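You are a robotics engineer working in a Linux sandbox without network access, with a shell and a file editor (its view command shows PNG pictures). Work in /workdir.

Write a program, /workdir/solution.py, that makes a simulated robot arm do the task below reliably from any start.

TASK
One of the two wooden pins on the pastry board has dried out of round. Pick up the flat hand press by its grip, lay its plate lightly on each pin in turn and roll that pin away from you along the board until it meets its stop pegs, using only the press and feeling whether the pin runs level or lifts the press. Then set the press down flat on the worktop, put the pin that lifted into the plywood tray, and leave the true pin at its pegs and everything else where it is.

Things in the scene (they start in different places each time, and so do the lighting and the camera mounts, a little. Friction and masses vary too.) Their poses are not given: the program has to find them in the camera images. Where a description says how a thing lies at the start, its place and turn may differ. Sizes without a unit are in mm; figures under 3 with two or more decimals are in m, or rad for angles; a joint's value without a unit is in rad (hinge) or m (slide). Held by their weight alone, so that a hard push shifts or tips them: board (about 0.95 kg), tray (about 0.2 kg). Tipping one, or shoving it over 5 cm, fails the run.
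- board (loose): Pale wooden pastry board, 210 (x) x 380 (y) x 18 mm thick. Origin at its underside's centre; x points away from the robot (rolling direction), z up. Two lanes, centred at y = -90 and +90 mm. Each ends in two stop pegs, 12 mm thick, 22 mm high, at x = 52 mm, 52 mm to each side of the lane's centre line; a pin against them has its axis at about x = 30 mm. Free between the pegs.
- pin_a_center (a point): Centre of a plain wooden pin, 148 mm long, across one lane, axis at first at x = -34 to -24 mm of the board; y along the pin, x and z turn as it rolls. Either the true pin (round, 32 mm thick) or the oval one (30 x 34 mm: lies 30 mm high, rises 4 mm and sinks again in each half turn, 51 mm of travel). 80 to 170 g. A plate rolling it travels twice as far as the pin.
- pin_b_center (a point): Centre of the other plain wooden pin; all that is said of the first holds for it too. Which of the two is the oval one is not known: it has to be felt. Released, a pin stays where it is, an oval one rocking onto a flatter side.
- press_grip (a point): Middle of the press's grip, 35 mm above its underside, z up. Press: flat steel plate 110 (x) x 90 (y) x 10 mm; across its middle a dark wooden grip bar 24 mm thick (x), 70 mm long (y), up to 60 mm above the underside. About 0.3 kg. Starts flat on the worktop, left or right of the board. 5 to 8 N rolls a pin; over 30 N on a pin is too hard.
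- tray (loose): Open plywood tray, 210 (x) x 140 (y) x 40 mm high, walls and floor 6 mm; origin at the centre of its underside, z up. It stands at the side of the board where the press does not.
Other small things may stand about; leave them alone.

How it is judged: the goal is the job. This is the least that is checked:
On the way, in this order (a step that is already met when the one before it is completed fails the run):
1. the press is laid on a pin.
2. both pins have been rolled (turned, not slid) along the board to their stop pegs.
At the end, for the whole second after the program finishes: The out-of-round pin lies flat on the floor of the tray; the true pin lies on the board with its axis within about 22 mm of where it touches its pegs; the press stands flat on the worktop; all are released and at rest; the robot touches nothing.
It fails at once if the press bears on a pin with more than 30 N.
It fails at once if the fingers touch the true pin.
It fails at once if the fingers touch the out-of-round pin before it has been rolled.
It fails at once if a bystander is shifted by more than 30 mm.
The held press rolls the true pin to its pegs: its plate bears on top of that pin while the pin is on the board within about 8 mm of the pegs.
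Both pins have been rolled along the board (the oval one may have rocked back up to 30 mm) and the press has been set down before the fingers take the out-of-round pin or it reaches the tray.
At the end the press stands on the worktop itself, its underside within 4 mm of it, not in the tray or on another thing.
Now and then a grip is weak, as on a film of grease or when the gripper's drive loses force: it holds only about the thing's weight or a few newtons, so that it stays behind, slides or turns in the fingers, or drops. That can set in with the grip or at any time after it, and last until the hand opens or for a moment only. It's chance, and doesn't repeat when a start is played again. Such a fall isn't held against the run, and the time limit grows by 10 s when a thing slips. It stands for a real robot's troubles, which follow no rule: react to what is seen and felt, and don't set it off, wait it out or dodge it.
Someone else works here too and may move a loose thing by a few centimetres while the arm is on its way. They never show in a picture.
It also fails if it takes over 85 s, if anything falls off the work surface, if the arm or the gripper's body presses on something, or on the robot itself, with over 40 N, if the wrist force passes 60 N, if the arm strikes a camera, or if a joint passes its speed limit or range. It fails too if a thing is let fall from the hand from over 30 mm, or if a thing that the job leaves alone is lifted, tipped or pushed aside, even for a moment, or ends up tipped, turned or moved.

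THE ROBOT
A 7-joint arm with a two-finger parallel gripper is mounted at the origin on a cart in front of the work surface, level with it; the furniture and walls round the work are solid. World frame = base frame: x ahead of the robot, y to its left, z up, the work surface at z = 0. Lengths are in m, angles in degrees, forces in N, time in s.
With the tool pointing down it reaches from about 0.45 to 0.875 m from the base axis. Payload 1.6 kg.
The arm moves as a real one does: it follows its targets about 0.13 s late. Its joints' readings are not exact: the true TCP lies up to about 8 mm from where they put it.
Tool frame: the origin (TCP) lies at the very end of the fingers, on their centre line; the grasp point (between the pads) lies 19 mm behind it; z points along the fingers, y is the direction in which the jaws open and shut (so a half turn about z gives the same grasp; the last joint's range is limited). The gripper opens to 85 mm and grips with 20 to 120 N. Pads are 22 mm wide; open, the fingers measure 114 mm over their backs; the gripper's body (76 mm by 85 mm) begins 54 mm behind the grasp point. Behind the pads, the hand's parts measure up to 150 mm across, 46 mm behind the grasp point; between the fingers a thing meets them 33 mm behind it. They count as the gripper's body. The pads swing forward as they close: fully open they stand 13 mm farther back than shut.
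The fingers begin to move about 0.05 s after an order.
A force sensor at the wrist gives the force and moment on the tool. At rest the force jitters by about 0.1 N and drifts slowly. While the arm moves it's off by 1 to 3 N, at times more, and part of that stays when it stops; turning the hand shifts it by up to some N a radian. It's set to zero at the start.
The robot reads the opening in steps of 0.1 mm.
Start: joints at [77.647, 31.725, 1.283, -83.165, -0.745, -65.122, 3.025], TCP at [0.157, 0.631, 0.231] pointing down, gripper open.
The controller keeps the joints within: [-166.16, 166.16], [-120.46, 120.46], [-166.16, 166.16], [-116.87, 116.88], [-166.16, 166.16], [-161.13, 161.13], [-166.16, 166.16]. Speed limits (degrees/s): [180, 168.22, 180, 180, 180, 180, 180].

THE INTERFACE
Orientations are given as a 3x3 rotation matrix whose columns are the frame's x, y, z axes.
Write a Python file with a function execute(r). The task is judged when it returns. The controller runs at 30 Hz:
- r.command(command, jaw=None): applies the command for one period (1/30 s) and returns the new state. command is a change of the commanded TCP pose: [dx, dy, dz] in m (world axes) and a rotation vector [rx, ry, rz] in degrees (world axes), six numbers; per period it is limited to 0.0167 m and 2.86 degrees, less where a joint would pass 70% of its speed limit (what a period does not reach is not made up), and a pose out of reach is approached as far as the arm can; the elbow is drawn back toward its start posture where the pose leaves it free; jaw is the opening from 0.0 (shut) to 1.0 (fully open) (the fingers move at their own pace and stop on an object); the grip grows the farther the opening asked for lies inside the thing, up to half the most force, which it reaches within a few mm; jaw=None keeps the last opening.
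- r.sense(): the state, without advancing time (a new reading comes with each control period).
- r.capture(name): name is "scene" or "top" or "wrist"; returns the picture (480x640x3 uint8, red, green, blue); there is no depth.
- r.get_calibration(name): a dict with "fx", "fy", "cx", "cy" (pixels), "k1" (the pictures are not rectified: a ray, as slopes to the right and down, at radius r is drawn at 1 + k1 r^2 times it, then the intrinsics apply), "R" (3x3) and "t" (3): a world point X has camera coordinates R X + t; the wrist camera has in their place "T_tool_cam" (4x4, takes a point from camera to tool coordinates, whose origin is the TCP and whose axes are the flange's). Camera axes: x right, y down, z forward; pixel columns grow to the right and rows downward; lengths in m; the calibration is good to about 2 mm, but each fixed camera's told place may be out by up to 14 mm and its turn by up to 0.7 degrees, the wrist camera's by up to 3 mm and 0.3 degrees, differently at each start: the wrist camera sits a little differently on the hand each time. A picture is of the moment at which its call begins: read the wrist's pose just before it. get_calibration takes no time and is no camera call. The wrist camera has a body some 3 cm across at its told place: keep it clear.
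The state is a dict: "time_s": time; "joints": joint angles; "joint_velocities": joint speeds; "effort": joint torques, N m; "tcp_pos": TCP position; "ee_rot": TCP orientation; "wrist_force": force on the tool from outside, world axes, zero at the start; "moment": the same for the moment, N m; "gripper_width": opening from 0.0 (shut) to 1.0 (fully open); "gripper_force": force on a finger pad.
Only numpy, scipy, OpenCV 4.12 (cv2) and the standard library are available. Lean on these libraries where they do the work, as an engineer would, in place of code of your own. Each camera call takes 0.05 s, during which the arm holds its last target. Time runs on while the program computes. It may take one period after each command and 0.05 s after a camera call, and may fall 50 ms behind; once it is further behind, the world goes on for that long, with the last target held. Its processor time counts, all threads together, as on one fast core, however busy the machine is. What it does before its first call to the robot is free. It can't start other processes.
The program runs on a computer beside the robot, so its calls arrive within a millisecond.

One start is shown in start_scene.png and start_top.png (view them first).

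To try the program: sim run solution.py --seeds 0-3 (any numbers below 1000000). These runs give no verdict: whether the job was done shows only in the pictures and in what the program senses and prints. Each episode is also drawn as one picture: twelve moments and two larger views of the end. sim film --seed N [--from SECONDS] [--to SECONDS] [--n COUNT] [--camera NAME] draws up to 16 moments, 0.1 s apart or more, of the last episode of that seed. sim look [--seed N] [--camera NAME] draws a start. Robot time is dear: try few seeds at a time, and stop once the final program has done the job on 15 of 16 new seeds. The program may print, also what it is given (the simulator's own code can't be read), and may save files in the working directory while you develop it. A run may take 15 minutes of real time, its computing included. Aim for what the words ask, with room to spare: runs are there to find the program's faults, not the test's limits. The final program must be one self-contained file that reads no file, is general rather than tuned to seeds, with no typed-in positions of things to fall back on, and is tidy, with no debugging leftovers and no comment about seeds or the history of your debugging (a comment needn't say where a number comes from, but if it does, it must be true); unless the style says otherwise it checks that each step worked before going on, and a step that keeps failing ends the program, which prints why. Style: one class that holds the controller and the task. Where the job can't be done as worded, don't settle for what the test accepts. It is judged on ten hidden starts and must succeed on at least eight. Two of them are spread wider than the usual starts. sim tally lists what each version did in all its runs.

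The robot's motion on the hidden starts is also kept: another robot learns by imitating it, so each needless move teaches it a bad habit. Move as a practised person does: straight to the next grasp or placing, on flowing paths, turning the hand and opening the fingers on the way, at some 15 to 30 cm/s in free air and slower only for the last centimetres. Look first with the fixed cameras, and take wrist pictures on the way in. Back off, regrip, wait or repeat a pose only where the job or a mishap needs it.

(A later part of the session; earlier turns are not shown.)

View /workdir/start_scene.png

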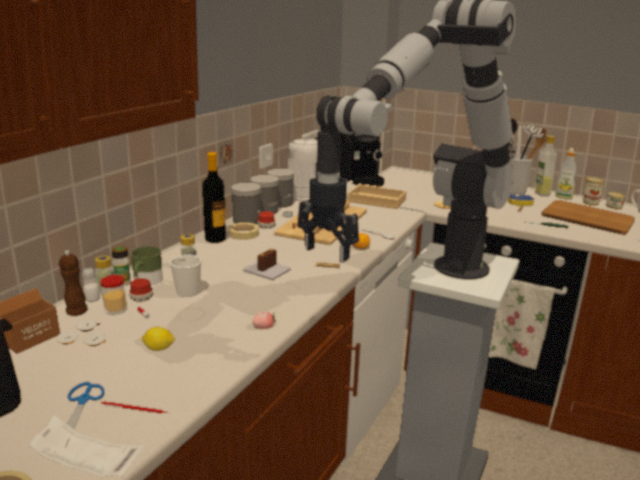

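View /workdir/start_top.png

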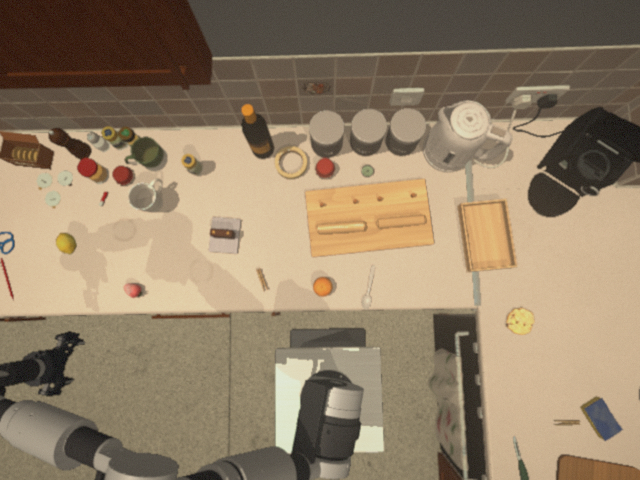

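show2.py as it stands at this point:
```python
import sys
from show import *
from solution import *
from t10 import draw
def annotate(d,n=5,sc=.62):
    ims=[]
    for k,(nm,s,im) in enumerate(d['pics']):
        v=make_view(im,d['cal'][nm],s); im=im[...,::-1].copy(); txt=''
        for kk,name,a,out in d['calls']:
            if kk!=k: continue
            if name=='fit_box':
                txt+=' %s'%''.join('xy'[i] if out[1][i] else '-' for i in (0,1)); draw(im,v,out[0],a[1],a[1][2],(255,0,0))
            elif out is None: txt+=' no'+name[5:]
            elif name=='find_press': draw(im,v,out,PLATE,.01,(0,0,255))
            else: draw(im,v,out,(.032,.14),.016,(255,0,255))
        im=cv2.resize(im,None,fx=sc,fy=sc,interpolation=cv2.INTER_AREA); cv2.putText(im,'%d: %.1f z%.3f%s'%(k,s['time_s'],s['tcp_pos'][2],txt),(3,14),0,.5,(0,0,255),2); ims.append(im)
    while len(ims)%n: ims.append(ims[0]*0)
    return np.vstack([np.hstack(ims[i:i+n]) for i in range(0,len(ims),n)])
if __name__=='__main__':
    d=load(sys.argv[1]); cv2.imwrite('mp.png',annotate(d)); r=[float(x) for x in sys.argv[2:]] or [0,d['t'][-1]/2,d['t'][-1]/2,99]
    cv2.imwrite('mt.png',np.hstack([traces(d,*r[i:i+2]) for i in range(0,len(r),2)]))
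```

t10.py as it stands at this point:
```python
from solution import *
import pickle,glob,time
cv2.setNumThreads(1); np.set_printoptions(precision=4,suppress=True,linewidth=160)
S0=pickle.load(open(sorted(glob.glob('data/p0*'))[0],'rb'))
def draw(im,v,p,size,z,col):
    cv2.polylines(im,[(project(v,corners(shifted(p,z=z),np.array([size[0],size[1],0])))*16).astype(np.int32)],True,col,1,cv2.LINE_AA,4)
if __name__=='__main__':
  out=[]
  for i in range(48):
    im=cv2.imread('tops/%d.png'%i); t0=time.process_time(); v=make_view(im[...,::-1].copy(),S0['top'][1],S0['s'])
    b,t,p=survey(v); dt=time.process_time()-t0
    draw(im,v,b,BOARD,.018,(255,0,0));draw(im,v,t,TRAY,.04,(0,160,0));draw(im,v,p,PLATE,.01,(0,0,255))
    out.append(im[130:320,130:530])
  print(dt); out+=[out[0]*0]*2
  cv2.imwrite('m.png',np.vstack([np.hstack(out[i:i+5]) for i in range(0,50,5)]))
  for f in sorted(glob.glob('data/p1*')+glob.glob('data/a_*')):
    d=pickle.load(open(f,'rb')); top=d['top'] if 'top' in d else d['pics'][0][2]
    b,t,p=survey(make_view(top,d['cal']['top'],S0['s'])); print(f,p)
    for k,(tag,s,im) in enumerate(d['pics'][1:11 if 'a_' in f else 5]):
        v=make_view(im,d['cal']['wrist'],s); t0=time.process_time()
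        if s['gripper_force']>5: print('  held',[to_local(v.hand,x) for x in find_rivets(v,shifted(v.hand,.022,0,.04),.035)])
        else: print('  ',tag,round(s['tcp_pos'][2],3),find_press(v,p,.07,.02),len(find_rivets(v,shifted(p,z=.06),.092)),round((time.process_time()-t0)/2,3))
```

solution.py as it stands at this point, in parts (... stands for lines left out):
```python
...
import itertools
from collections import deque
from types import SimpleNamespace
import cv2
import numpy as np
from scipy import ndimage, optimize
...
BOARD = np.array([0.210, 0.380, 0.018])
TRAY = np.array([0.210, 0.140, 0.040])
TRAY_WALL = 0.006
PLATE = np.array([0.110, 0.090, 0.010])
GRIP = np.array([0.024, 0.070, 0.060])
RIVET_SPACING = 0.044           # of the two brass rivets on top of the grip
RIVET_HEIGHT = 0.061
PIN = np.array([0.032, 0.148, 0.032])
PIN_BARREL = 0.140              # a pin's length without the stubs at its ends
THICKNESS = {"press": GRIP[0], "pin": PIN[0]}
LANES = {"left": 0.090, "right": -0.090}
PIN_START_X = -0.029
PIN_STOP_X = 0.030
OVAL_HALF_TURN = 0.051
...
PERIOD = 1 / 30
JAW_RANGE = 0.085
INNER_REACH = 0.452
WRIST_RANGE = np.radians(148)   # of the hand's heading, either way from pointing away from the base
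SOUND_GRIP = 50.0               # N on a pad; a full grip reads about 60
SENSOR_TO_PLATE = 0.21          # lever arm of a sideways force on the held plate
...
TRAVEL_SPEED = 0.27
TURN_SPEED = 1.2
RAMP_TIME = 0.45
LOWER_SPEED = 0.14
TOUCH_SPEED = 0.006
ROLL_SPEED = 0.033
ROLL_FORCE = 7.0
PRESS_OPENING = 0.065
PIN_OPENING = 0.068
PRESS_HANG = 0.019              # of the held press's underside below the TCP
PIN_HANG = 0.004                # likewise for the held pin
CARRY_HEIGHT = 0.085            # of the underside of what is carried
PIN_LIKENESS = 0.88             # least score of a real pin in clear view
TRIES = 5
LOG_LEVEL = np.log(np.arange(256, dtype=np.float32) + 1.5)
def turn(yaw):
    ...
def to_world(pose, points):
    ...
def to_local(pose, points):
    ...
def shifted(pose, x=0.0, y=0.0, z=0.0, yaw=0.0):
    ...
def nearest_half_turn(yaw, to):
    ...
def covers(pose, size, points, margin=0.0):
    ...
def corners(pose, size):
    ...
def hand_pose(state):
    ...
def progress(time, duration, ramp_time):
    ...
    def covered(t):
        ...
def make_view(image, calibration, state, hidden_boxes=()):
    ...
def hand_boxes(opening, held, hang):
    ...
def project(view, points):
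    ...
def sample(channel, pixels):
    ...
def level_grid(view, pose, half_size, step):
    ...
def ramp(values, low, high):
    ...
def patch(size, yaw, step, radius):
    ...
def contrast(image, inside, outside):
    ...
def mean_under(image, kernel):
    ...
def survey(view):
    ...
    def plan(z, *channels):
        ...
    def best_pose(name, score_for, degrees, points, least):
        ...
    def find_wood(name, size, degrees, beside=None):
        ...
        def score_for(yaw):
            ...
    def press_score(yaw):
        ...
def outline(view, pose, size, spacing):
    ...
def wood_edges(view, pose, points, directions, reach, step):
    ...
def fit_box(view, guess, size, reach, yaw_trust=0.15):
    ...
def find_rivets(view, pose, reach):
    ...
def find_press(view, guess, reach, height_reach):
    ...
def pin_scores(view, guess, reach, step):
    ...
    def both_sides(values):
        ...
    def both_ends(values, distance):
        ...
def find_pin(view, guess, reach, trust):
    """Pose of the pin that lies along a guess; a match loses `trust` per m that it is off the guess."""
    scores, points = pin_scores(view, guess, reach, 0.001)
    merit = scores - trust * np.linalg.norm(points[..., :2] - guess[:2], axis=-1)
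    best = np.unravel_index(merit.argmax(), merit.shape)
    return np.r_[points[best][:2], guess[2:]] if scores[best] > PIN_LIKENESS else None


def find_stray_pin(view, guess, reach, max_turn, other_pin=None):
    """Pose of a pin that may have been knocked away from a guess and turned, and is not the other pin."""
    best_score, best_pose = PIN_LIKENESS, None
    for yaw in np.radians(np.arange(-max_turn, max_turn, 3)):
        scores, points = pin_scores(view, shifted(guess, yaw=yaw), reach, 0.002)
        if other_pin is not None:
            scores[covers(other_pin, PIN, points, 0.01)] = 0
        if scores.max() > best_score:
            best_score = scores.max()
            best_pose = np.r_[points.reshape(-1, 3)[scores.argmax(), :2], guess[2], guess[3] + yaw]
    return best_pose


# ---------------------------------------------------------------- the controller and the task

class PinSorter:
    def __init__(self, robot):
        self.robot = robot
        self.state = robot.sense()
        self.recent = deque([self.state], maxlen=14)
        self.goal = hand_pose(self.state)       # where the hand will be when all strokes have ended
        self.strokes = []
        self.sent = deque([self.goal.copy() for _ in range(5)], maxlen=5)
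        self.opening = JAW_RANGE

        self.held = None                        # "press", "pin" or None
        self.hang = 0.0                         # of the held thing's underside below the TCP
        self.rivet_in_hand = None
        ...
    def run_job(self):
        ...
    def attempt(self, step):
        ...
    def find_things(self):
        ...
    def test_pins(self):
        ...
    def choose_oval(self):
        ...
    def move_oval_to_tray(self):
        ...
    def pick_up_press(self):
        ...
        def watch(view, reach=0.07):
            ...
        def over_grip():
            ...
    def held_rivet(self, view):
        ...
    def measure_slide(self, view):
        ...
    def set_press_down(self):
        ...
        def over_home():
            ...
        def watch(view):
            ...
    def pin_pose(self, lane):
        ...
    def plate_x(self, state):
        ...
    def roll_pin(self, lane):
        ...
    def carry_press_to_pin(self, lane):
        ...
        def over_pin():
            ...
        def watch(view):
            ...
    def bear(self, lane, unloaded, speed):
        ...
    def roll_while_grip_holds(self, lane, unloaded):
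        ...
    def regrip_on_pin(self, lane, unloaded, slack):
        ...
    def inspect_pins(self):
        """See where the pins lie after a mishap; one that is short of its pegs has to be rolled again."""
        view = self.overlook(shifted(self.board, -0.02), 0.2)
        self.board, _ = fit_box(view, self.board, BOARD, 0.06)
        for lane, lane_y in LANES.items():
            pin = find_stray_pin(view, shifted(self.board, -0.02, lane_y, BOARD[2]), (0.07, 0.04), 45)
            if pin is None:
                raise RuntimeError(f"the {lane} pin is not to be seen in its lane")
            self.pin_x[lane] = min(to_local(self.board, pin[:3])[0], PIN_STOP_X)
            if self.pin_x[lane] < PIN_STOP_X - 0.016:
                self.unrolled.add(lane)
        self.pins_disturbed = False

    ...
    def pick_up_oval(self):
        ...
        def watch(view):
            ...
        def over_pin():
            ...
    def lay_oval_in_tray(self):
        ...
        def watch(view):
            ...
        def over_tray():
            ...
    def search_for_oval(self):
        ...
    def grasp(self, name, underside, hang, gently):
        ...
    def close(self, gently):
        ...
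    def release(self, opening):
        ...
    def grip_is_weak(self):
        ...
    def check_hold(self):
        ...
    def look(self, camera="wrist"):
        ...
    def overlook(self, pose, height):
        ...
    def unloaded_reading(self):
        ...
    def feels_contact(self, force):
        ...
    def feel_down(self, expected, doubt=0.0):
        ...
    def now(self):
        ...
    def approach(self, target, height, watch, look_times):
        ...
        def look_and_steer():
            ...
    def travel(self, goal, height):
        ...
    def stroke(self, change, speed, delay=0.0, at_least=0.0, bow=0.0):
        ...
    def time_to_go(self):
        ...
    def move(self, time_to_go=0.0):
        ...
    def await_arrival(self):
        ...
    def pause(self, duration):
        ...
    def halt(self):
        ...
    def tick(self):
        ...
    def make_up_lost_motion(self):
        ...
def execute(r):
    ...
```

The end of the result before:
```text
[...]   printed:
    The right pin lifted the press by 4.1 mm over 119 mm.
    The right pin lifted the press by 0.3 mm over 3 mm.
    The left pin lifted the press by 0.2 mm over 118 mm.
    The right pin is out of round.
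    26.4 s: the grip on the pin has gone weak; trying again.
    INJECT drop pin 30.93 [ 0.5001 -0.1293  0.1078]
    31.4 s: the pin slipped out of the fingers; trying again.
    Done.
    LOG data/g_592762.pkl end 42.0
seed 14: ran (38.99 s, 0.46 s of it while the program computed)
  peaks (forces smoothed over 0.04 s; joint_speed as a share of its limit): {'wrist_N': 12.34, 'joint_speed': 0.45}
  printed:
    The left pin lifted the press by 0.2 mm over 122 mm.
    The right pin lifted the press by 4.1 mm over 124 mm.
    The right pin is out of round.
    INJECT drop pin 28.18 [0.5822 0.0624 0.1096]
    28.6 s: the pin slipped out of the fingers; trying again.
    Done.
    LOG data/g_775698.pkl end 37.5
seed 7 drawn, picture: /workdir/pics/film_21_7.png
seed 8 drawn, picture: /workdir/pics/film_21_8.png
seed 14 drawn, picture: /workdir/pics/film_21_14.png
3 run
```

```bash
cd /workdir; python3 show2.py data/g_592762.pkl 4.5 20 25 42; cp mp.png mp1.png; cp mt.png mt1.png; python3 show2.py data/g_639989.pkl 5 18 24 38
```

View /workdir/mp1.png

View /workdir/mt1.png

View /workdir/mp.png

View /workdir/mt.png

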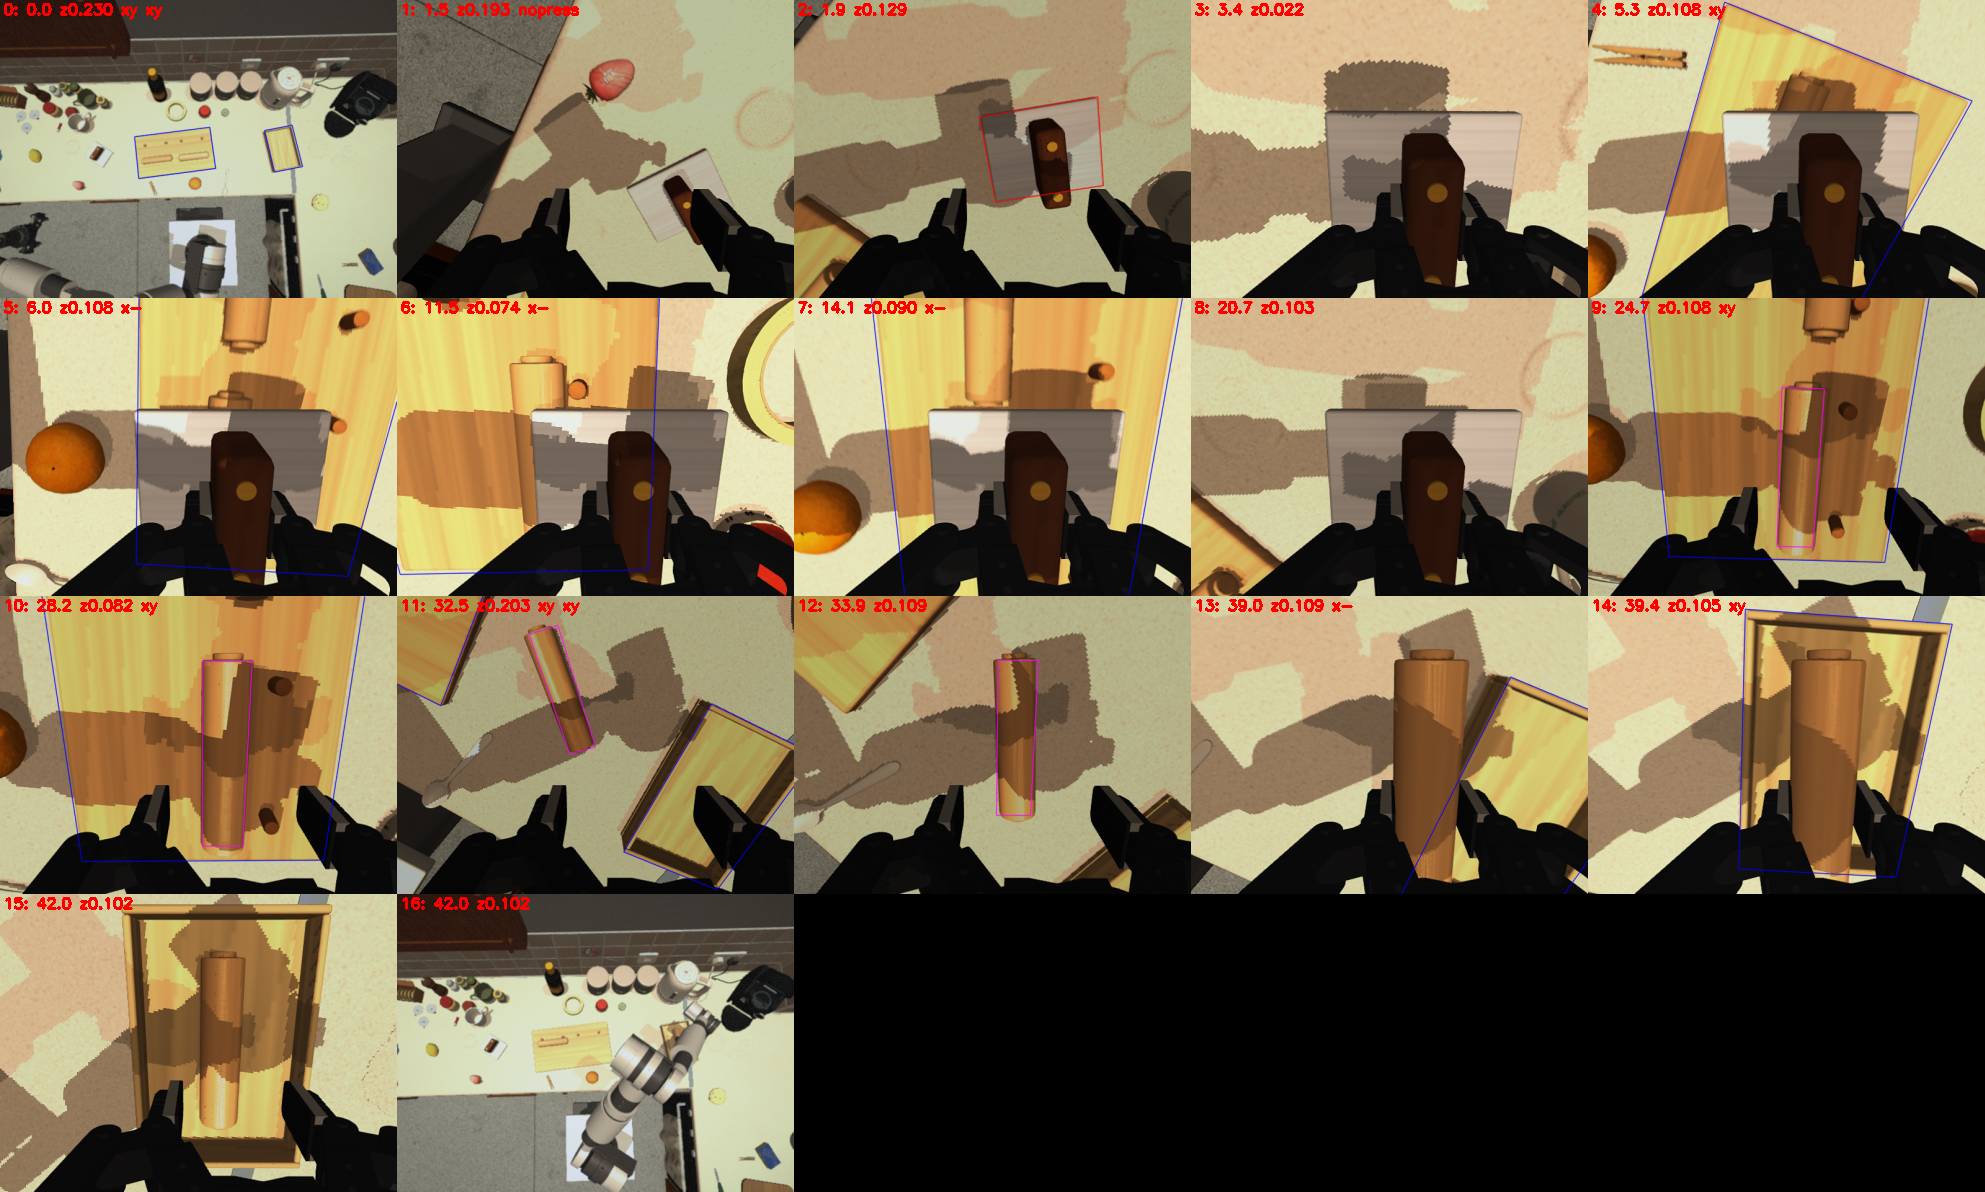

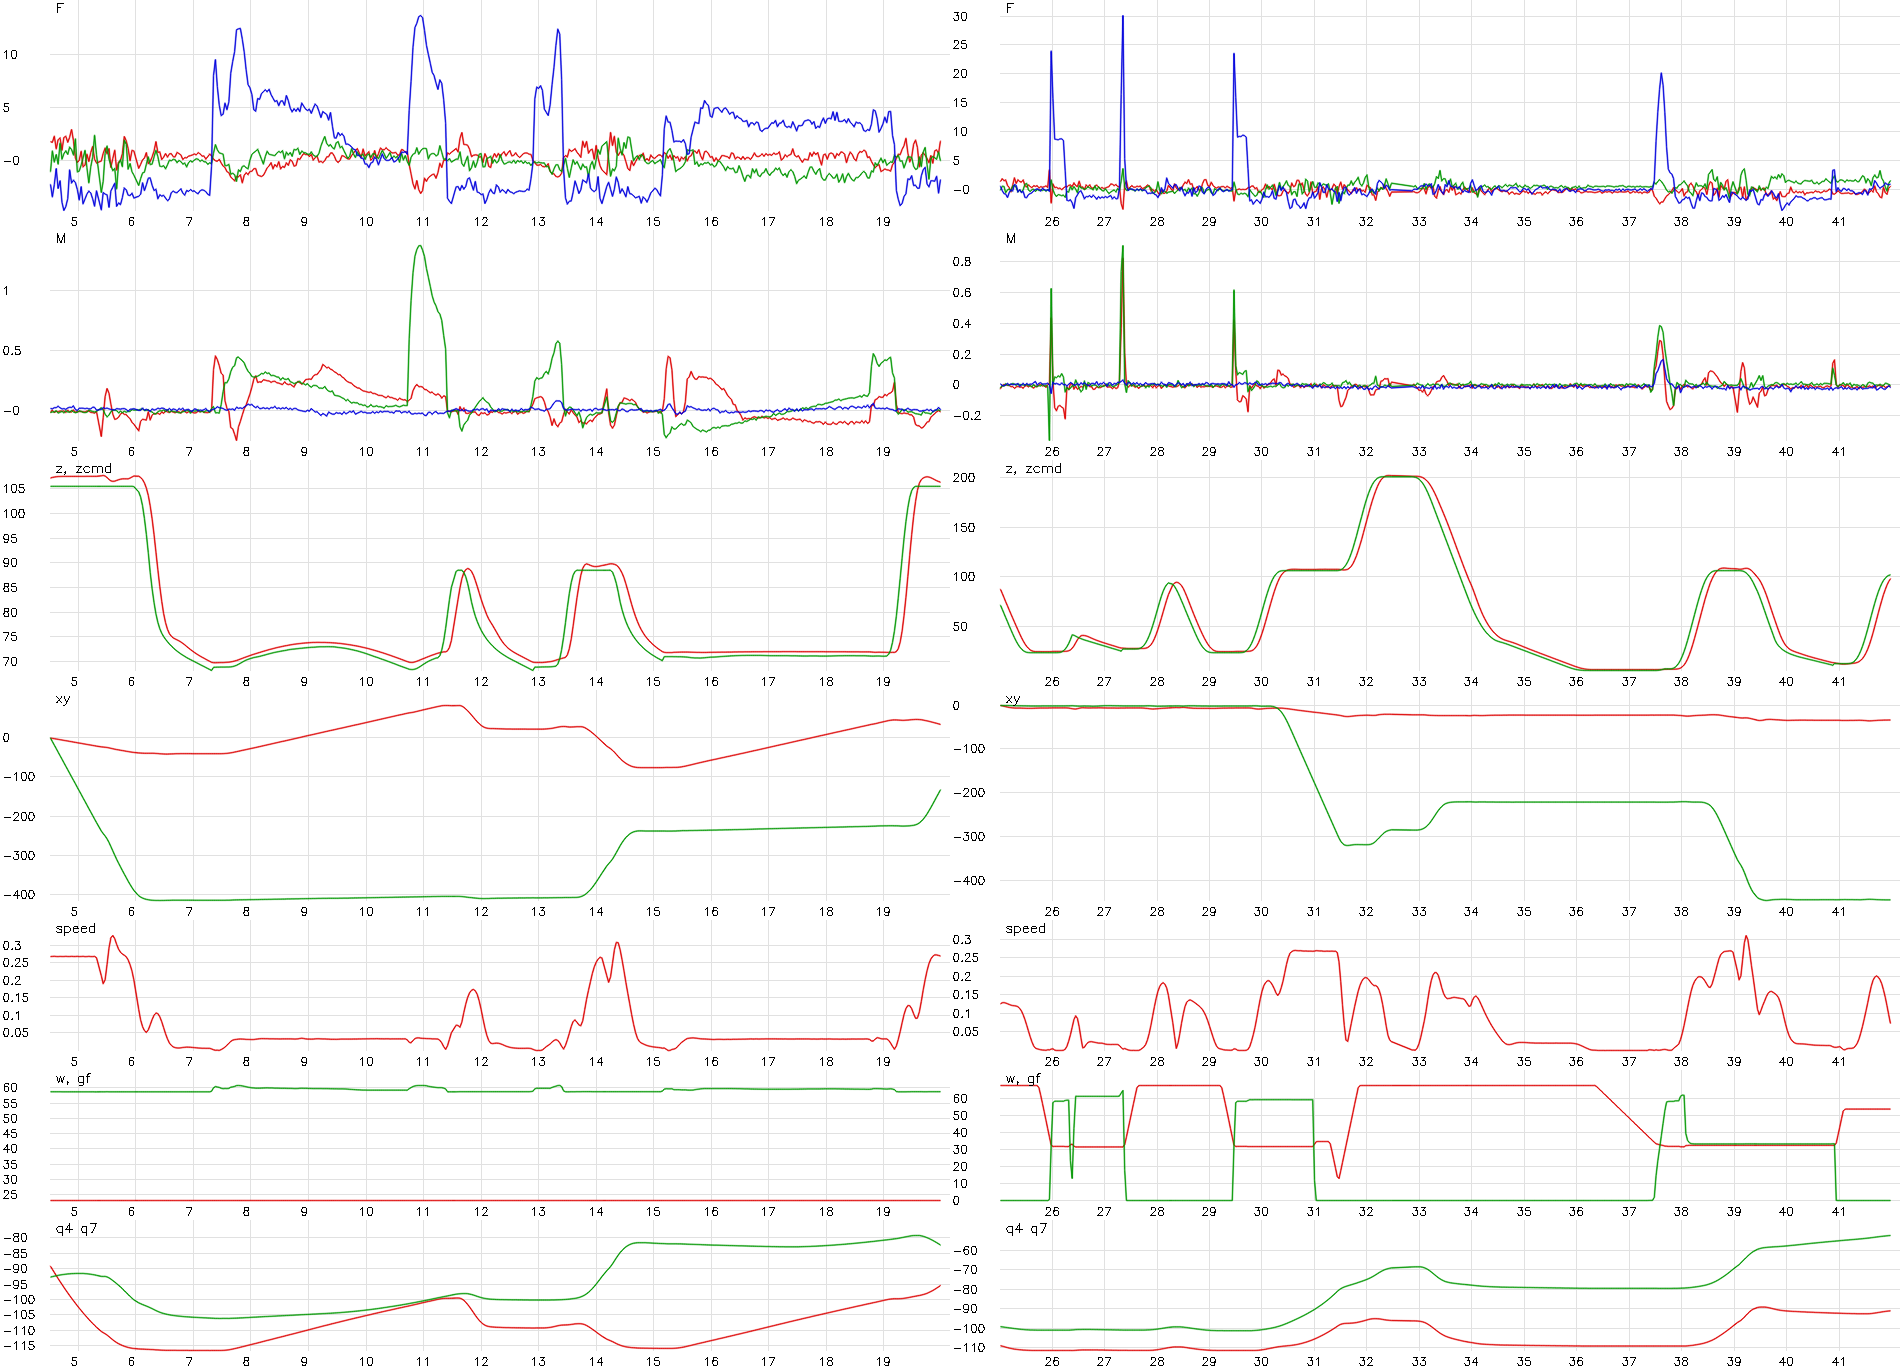

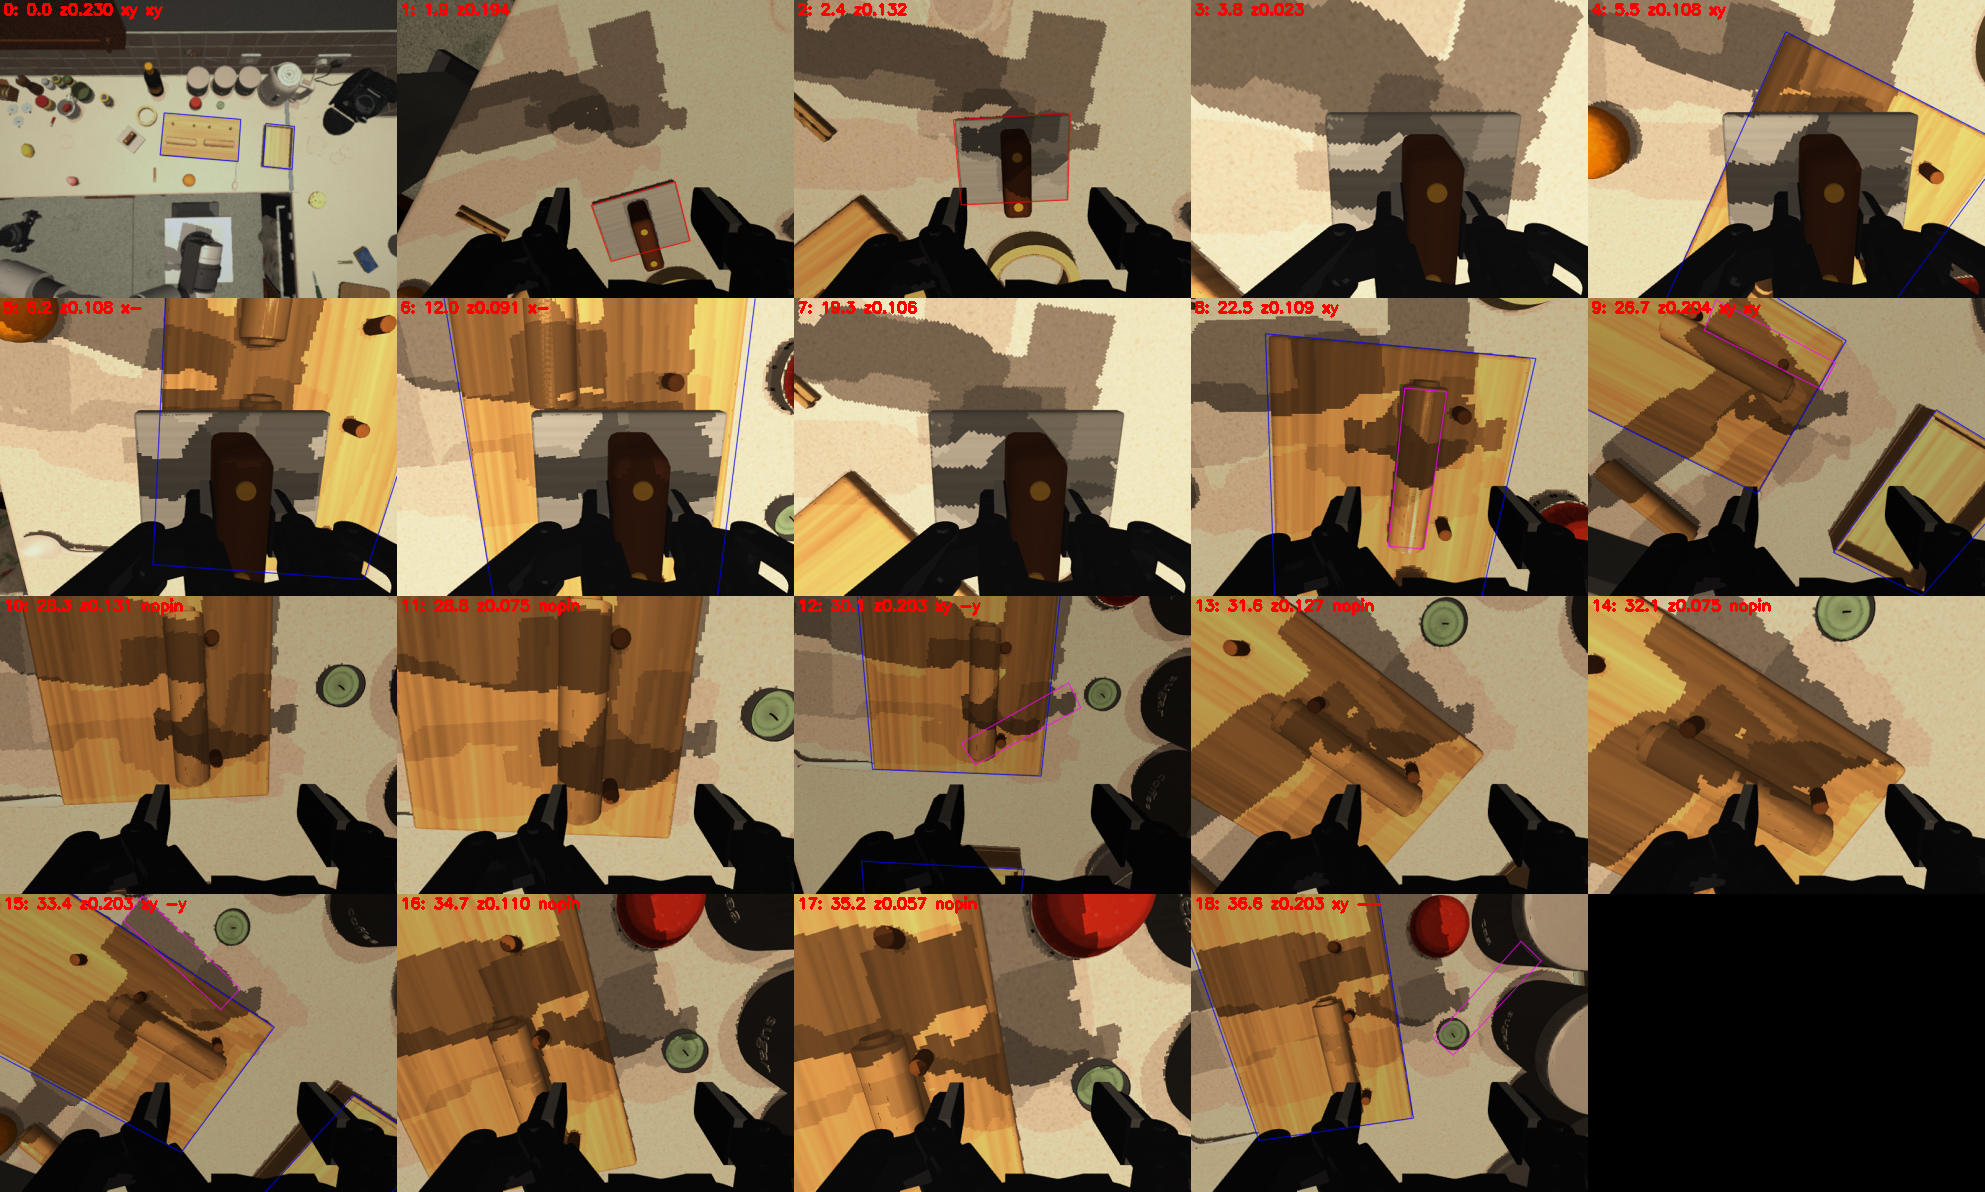

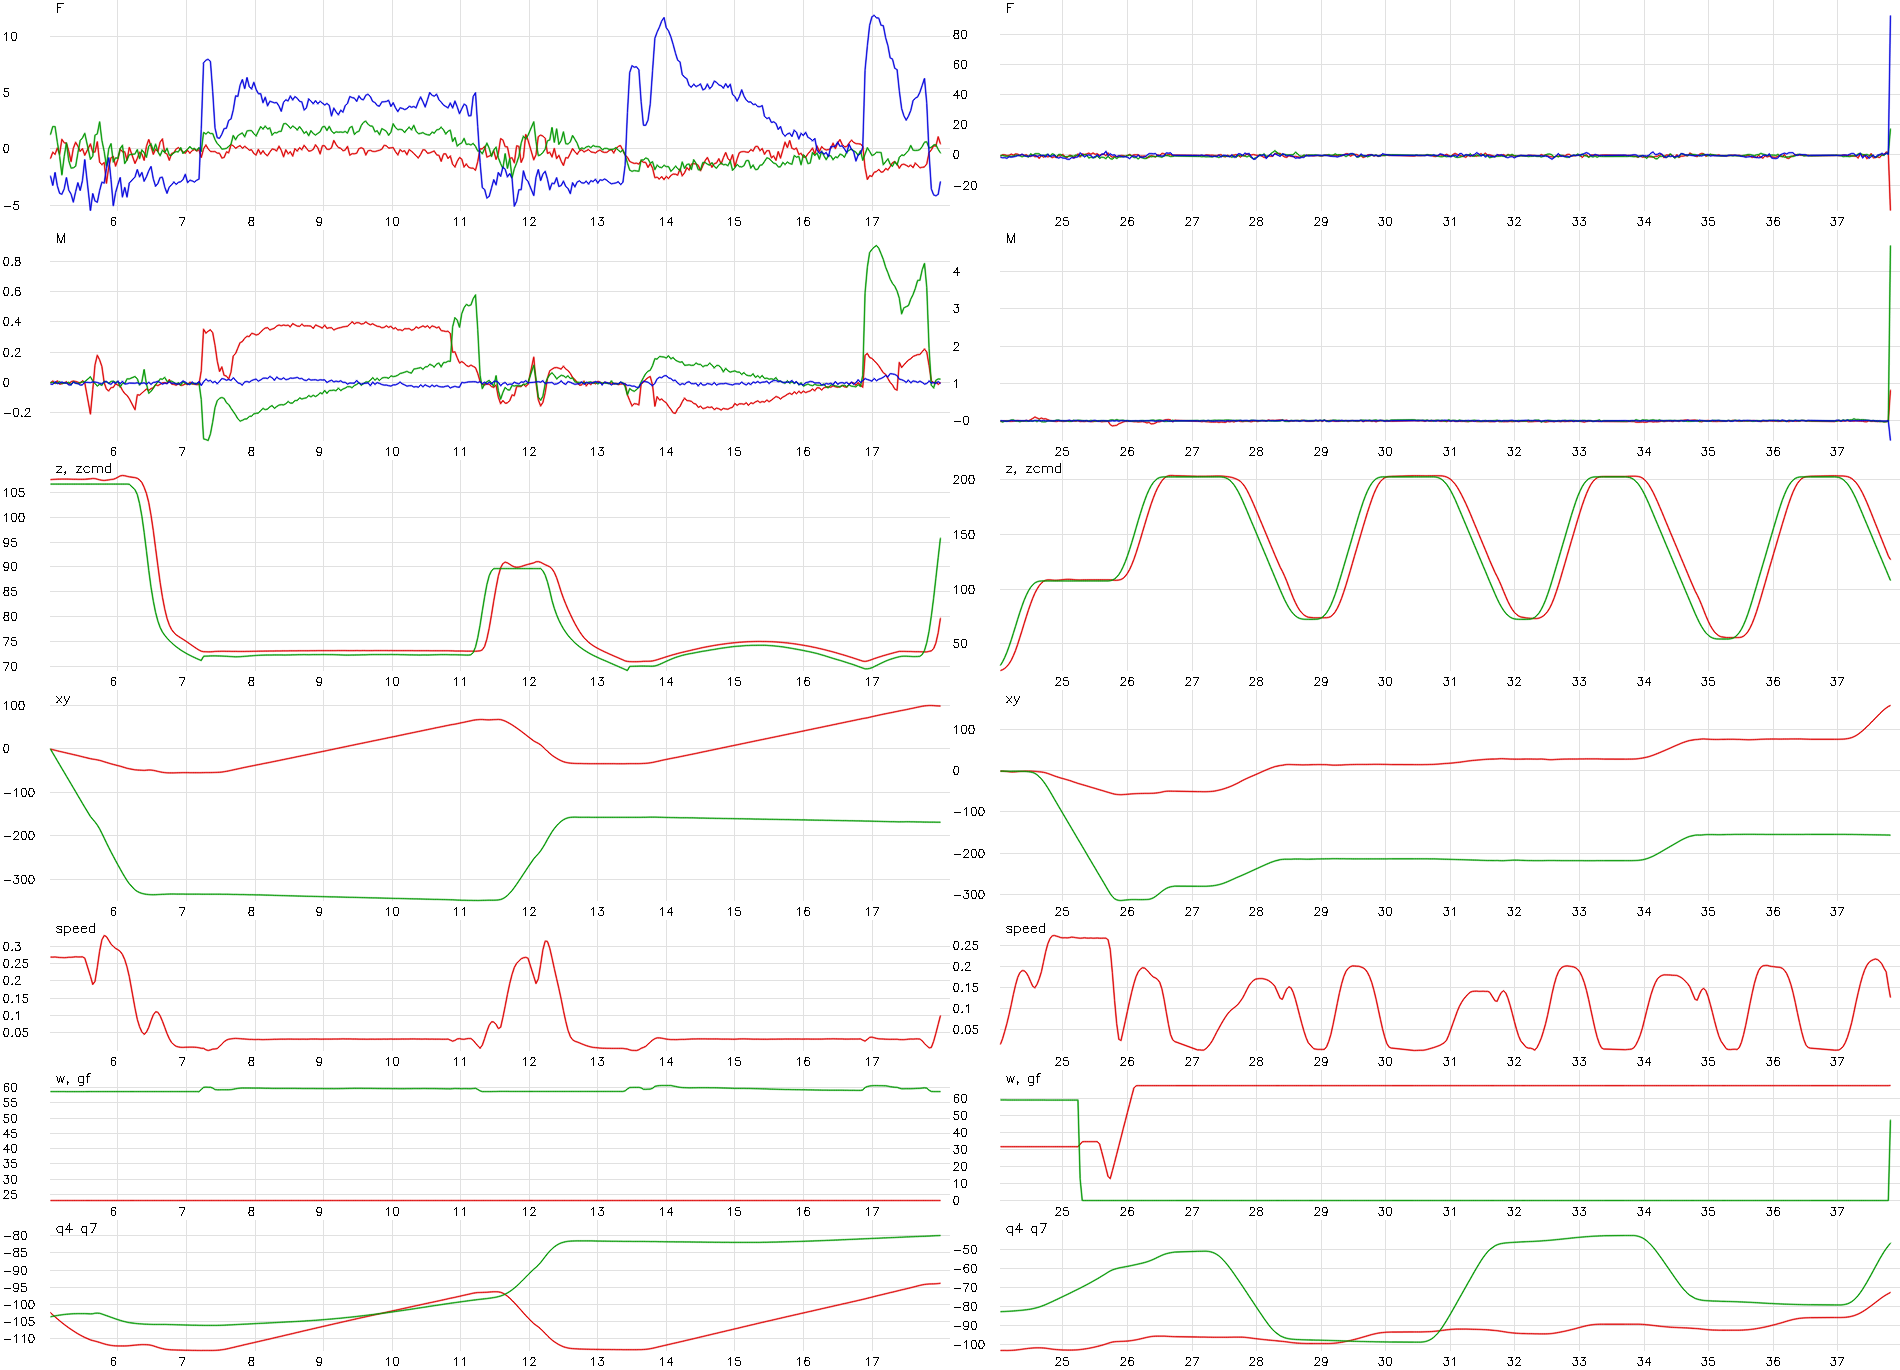

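```bash
cd /workdir; python3 - <<'E'
s=open('solution.py').read()
def rep(a,b,n=1):
    global s
    assert s.count(a)==n,(a,s.count(a)); s=s.replace(a,b)
def between(a,b,new):
    global s
    i=s.index(a); j=s.index(b,i); s=s[:i]+new+s[j:]
between("def find_stray_pin(","# ---------------------------------------------------------------- the controller",'''def find_stray_pin(view, guess, reach, max_turn, other_pin=None):
    """Pose of a pin that may have been knocked away from a guess and turned, and is not the other pin."""
    step = 0.002
    worktop = np.percentile(view.yellowness[(view.light > np.log(60)) & (view.blind == 0)][::17], 15)
    wood = ramp(view.yellowness + view.blind, worktop + 0.1, worktop + 0.2)
    best_score, best_pose = STRAY_PIN_LIKENESS, None
    for yaw in np.radians(np.arange(-max_turn, max_turn, 3)):
        turned = shifted(guess, yaw=yaw)
        scores, points = pin_scores(view, turned, reach, step)
        if other_pin is not None:
            scores[covers(other_pin, PIN, points, 0.01)] = 0
        for _ in range(3):
            row, column = np.unravel_index(scores.argmax(), scores.shape)
            pose = np.append(points[row, column], turned[3])
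            wooden = np.nan_to_num(sample(wood, level_grid(view, pose, (0.012, 0.06), 0.004)[0])).mean() > 0.7
            if wooden and scores[row, column] > best_score:
                best_score, best_pose = scores[row, column], shifted(pose, z=-PIN[2] / 2)
            scores[covers(pose, PIN, points)] = 0
    if DEBUG: print('   score',best_score)
    return best_pose


''')
rep("TRIES = 5\n","STRAY_PIN_LIKENESS = 0.8\nDEBUG=1\nTRIES = 5\n")
open('tmp_sol.py','w').write(s)
E
cat > t13.py <<'E'
from tmp_sol import *
from t10 import draw
import pickle,glob,time
ims=[]
for f in sorted(glob.glob('data/[efg]_*')):
    d=pickle.load(open(f,'rb'))
    for k,name,a,out in d['calls']:
        if name!='find_stray_pin': continue
        n,s,im=d['pics'][k]; v=make_view(im,d['cal']['wrist'],s,hand_boxes(s['gripper_width']*.085,None,0)); t=time.process_time()
        print(f,k,end=''); p=find_stray_pin(v,a[0],(.2,.2),90,a[-1]); print('      ',round(time.process_time()-t,2)); im=im[...,::-1].copy()
        if p is not None: draw(im,v,p,(.032,.14),.016,(255,0,255))
        ims.append(cv2.resize(im,None,fx=.62,fy=.62,interpolation=3))
while len(ims)%4: ims.append(ims[0]*0)
cv2.imwrite('m.png',np.vstack([np.hstack(ims[i:i+4]) for i in range(0,len(ims),4)]))
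E
python3 t13.py
```

View /workdir/m.png

```text
data/e_220031.pkl 33   score 1.0818616
       1.41
data/f_251797.pkl 19   score 1.2118933
       1.24
data/f_251797.pkl 21   score 1.233629
       1.19
data/f_251797.pkl 23   score 1.1614621
       1.18
data/f_251797.pkl 25   score 1.302224
       1.14
data/g_592762.pkl 11   score 1.4872043
       1.16
data/g_639989.pkl 9   score 1.1218623
       1.15
data/g_639989.pkl 12   score 1.0858171
       1.09
data/g_639989.pkl 15   score 1.0246453
       1.12
data/g_639989.pkl 18   score 1.0395058
       1.15
data/g_775698.pkl 9   score 1.4333869
       1.19
```

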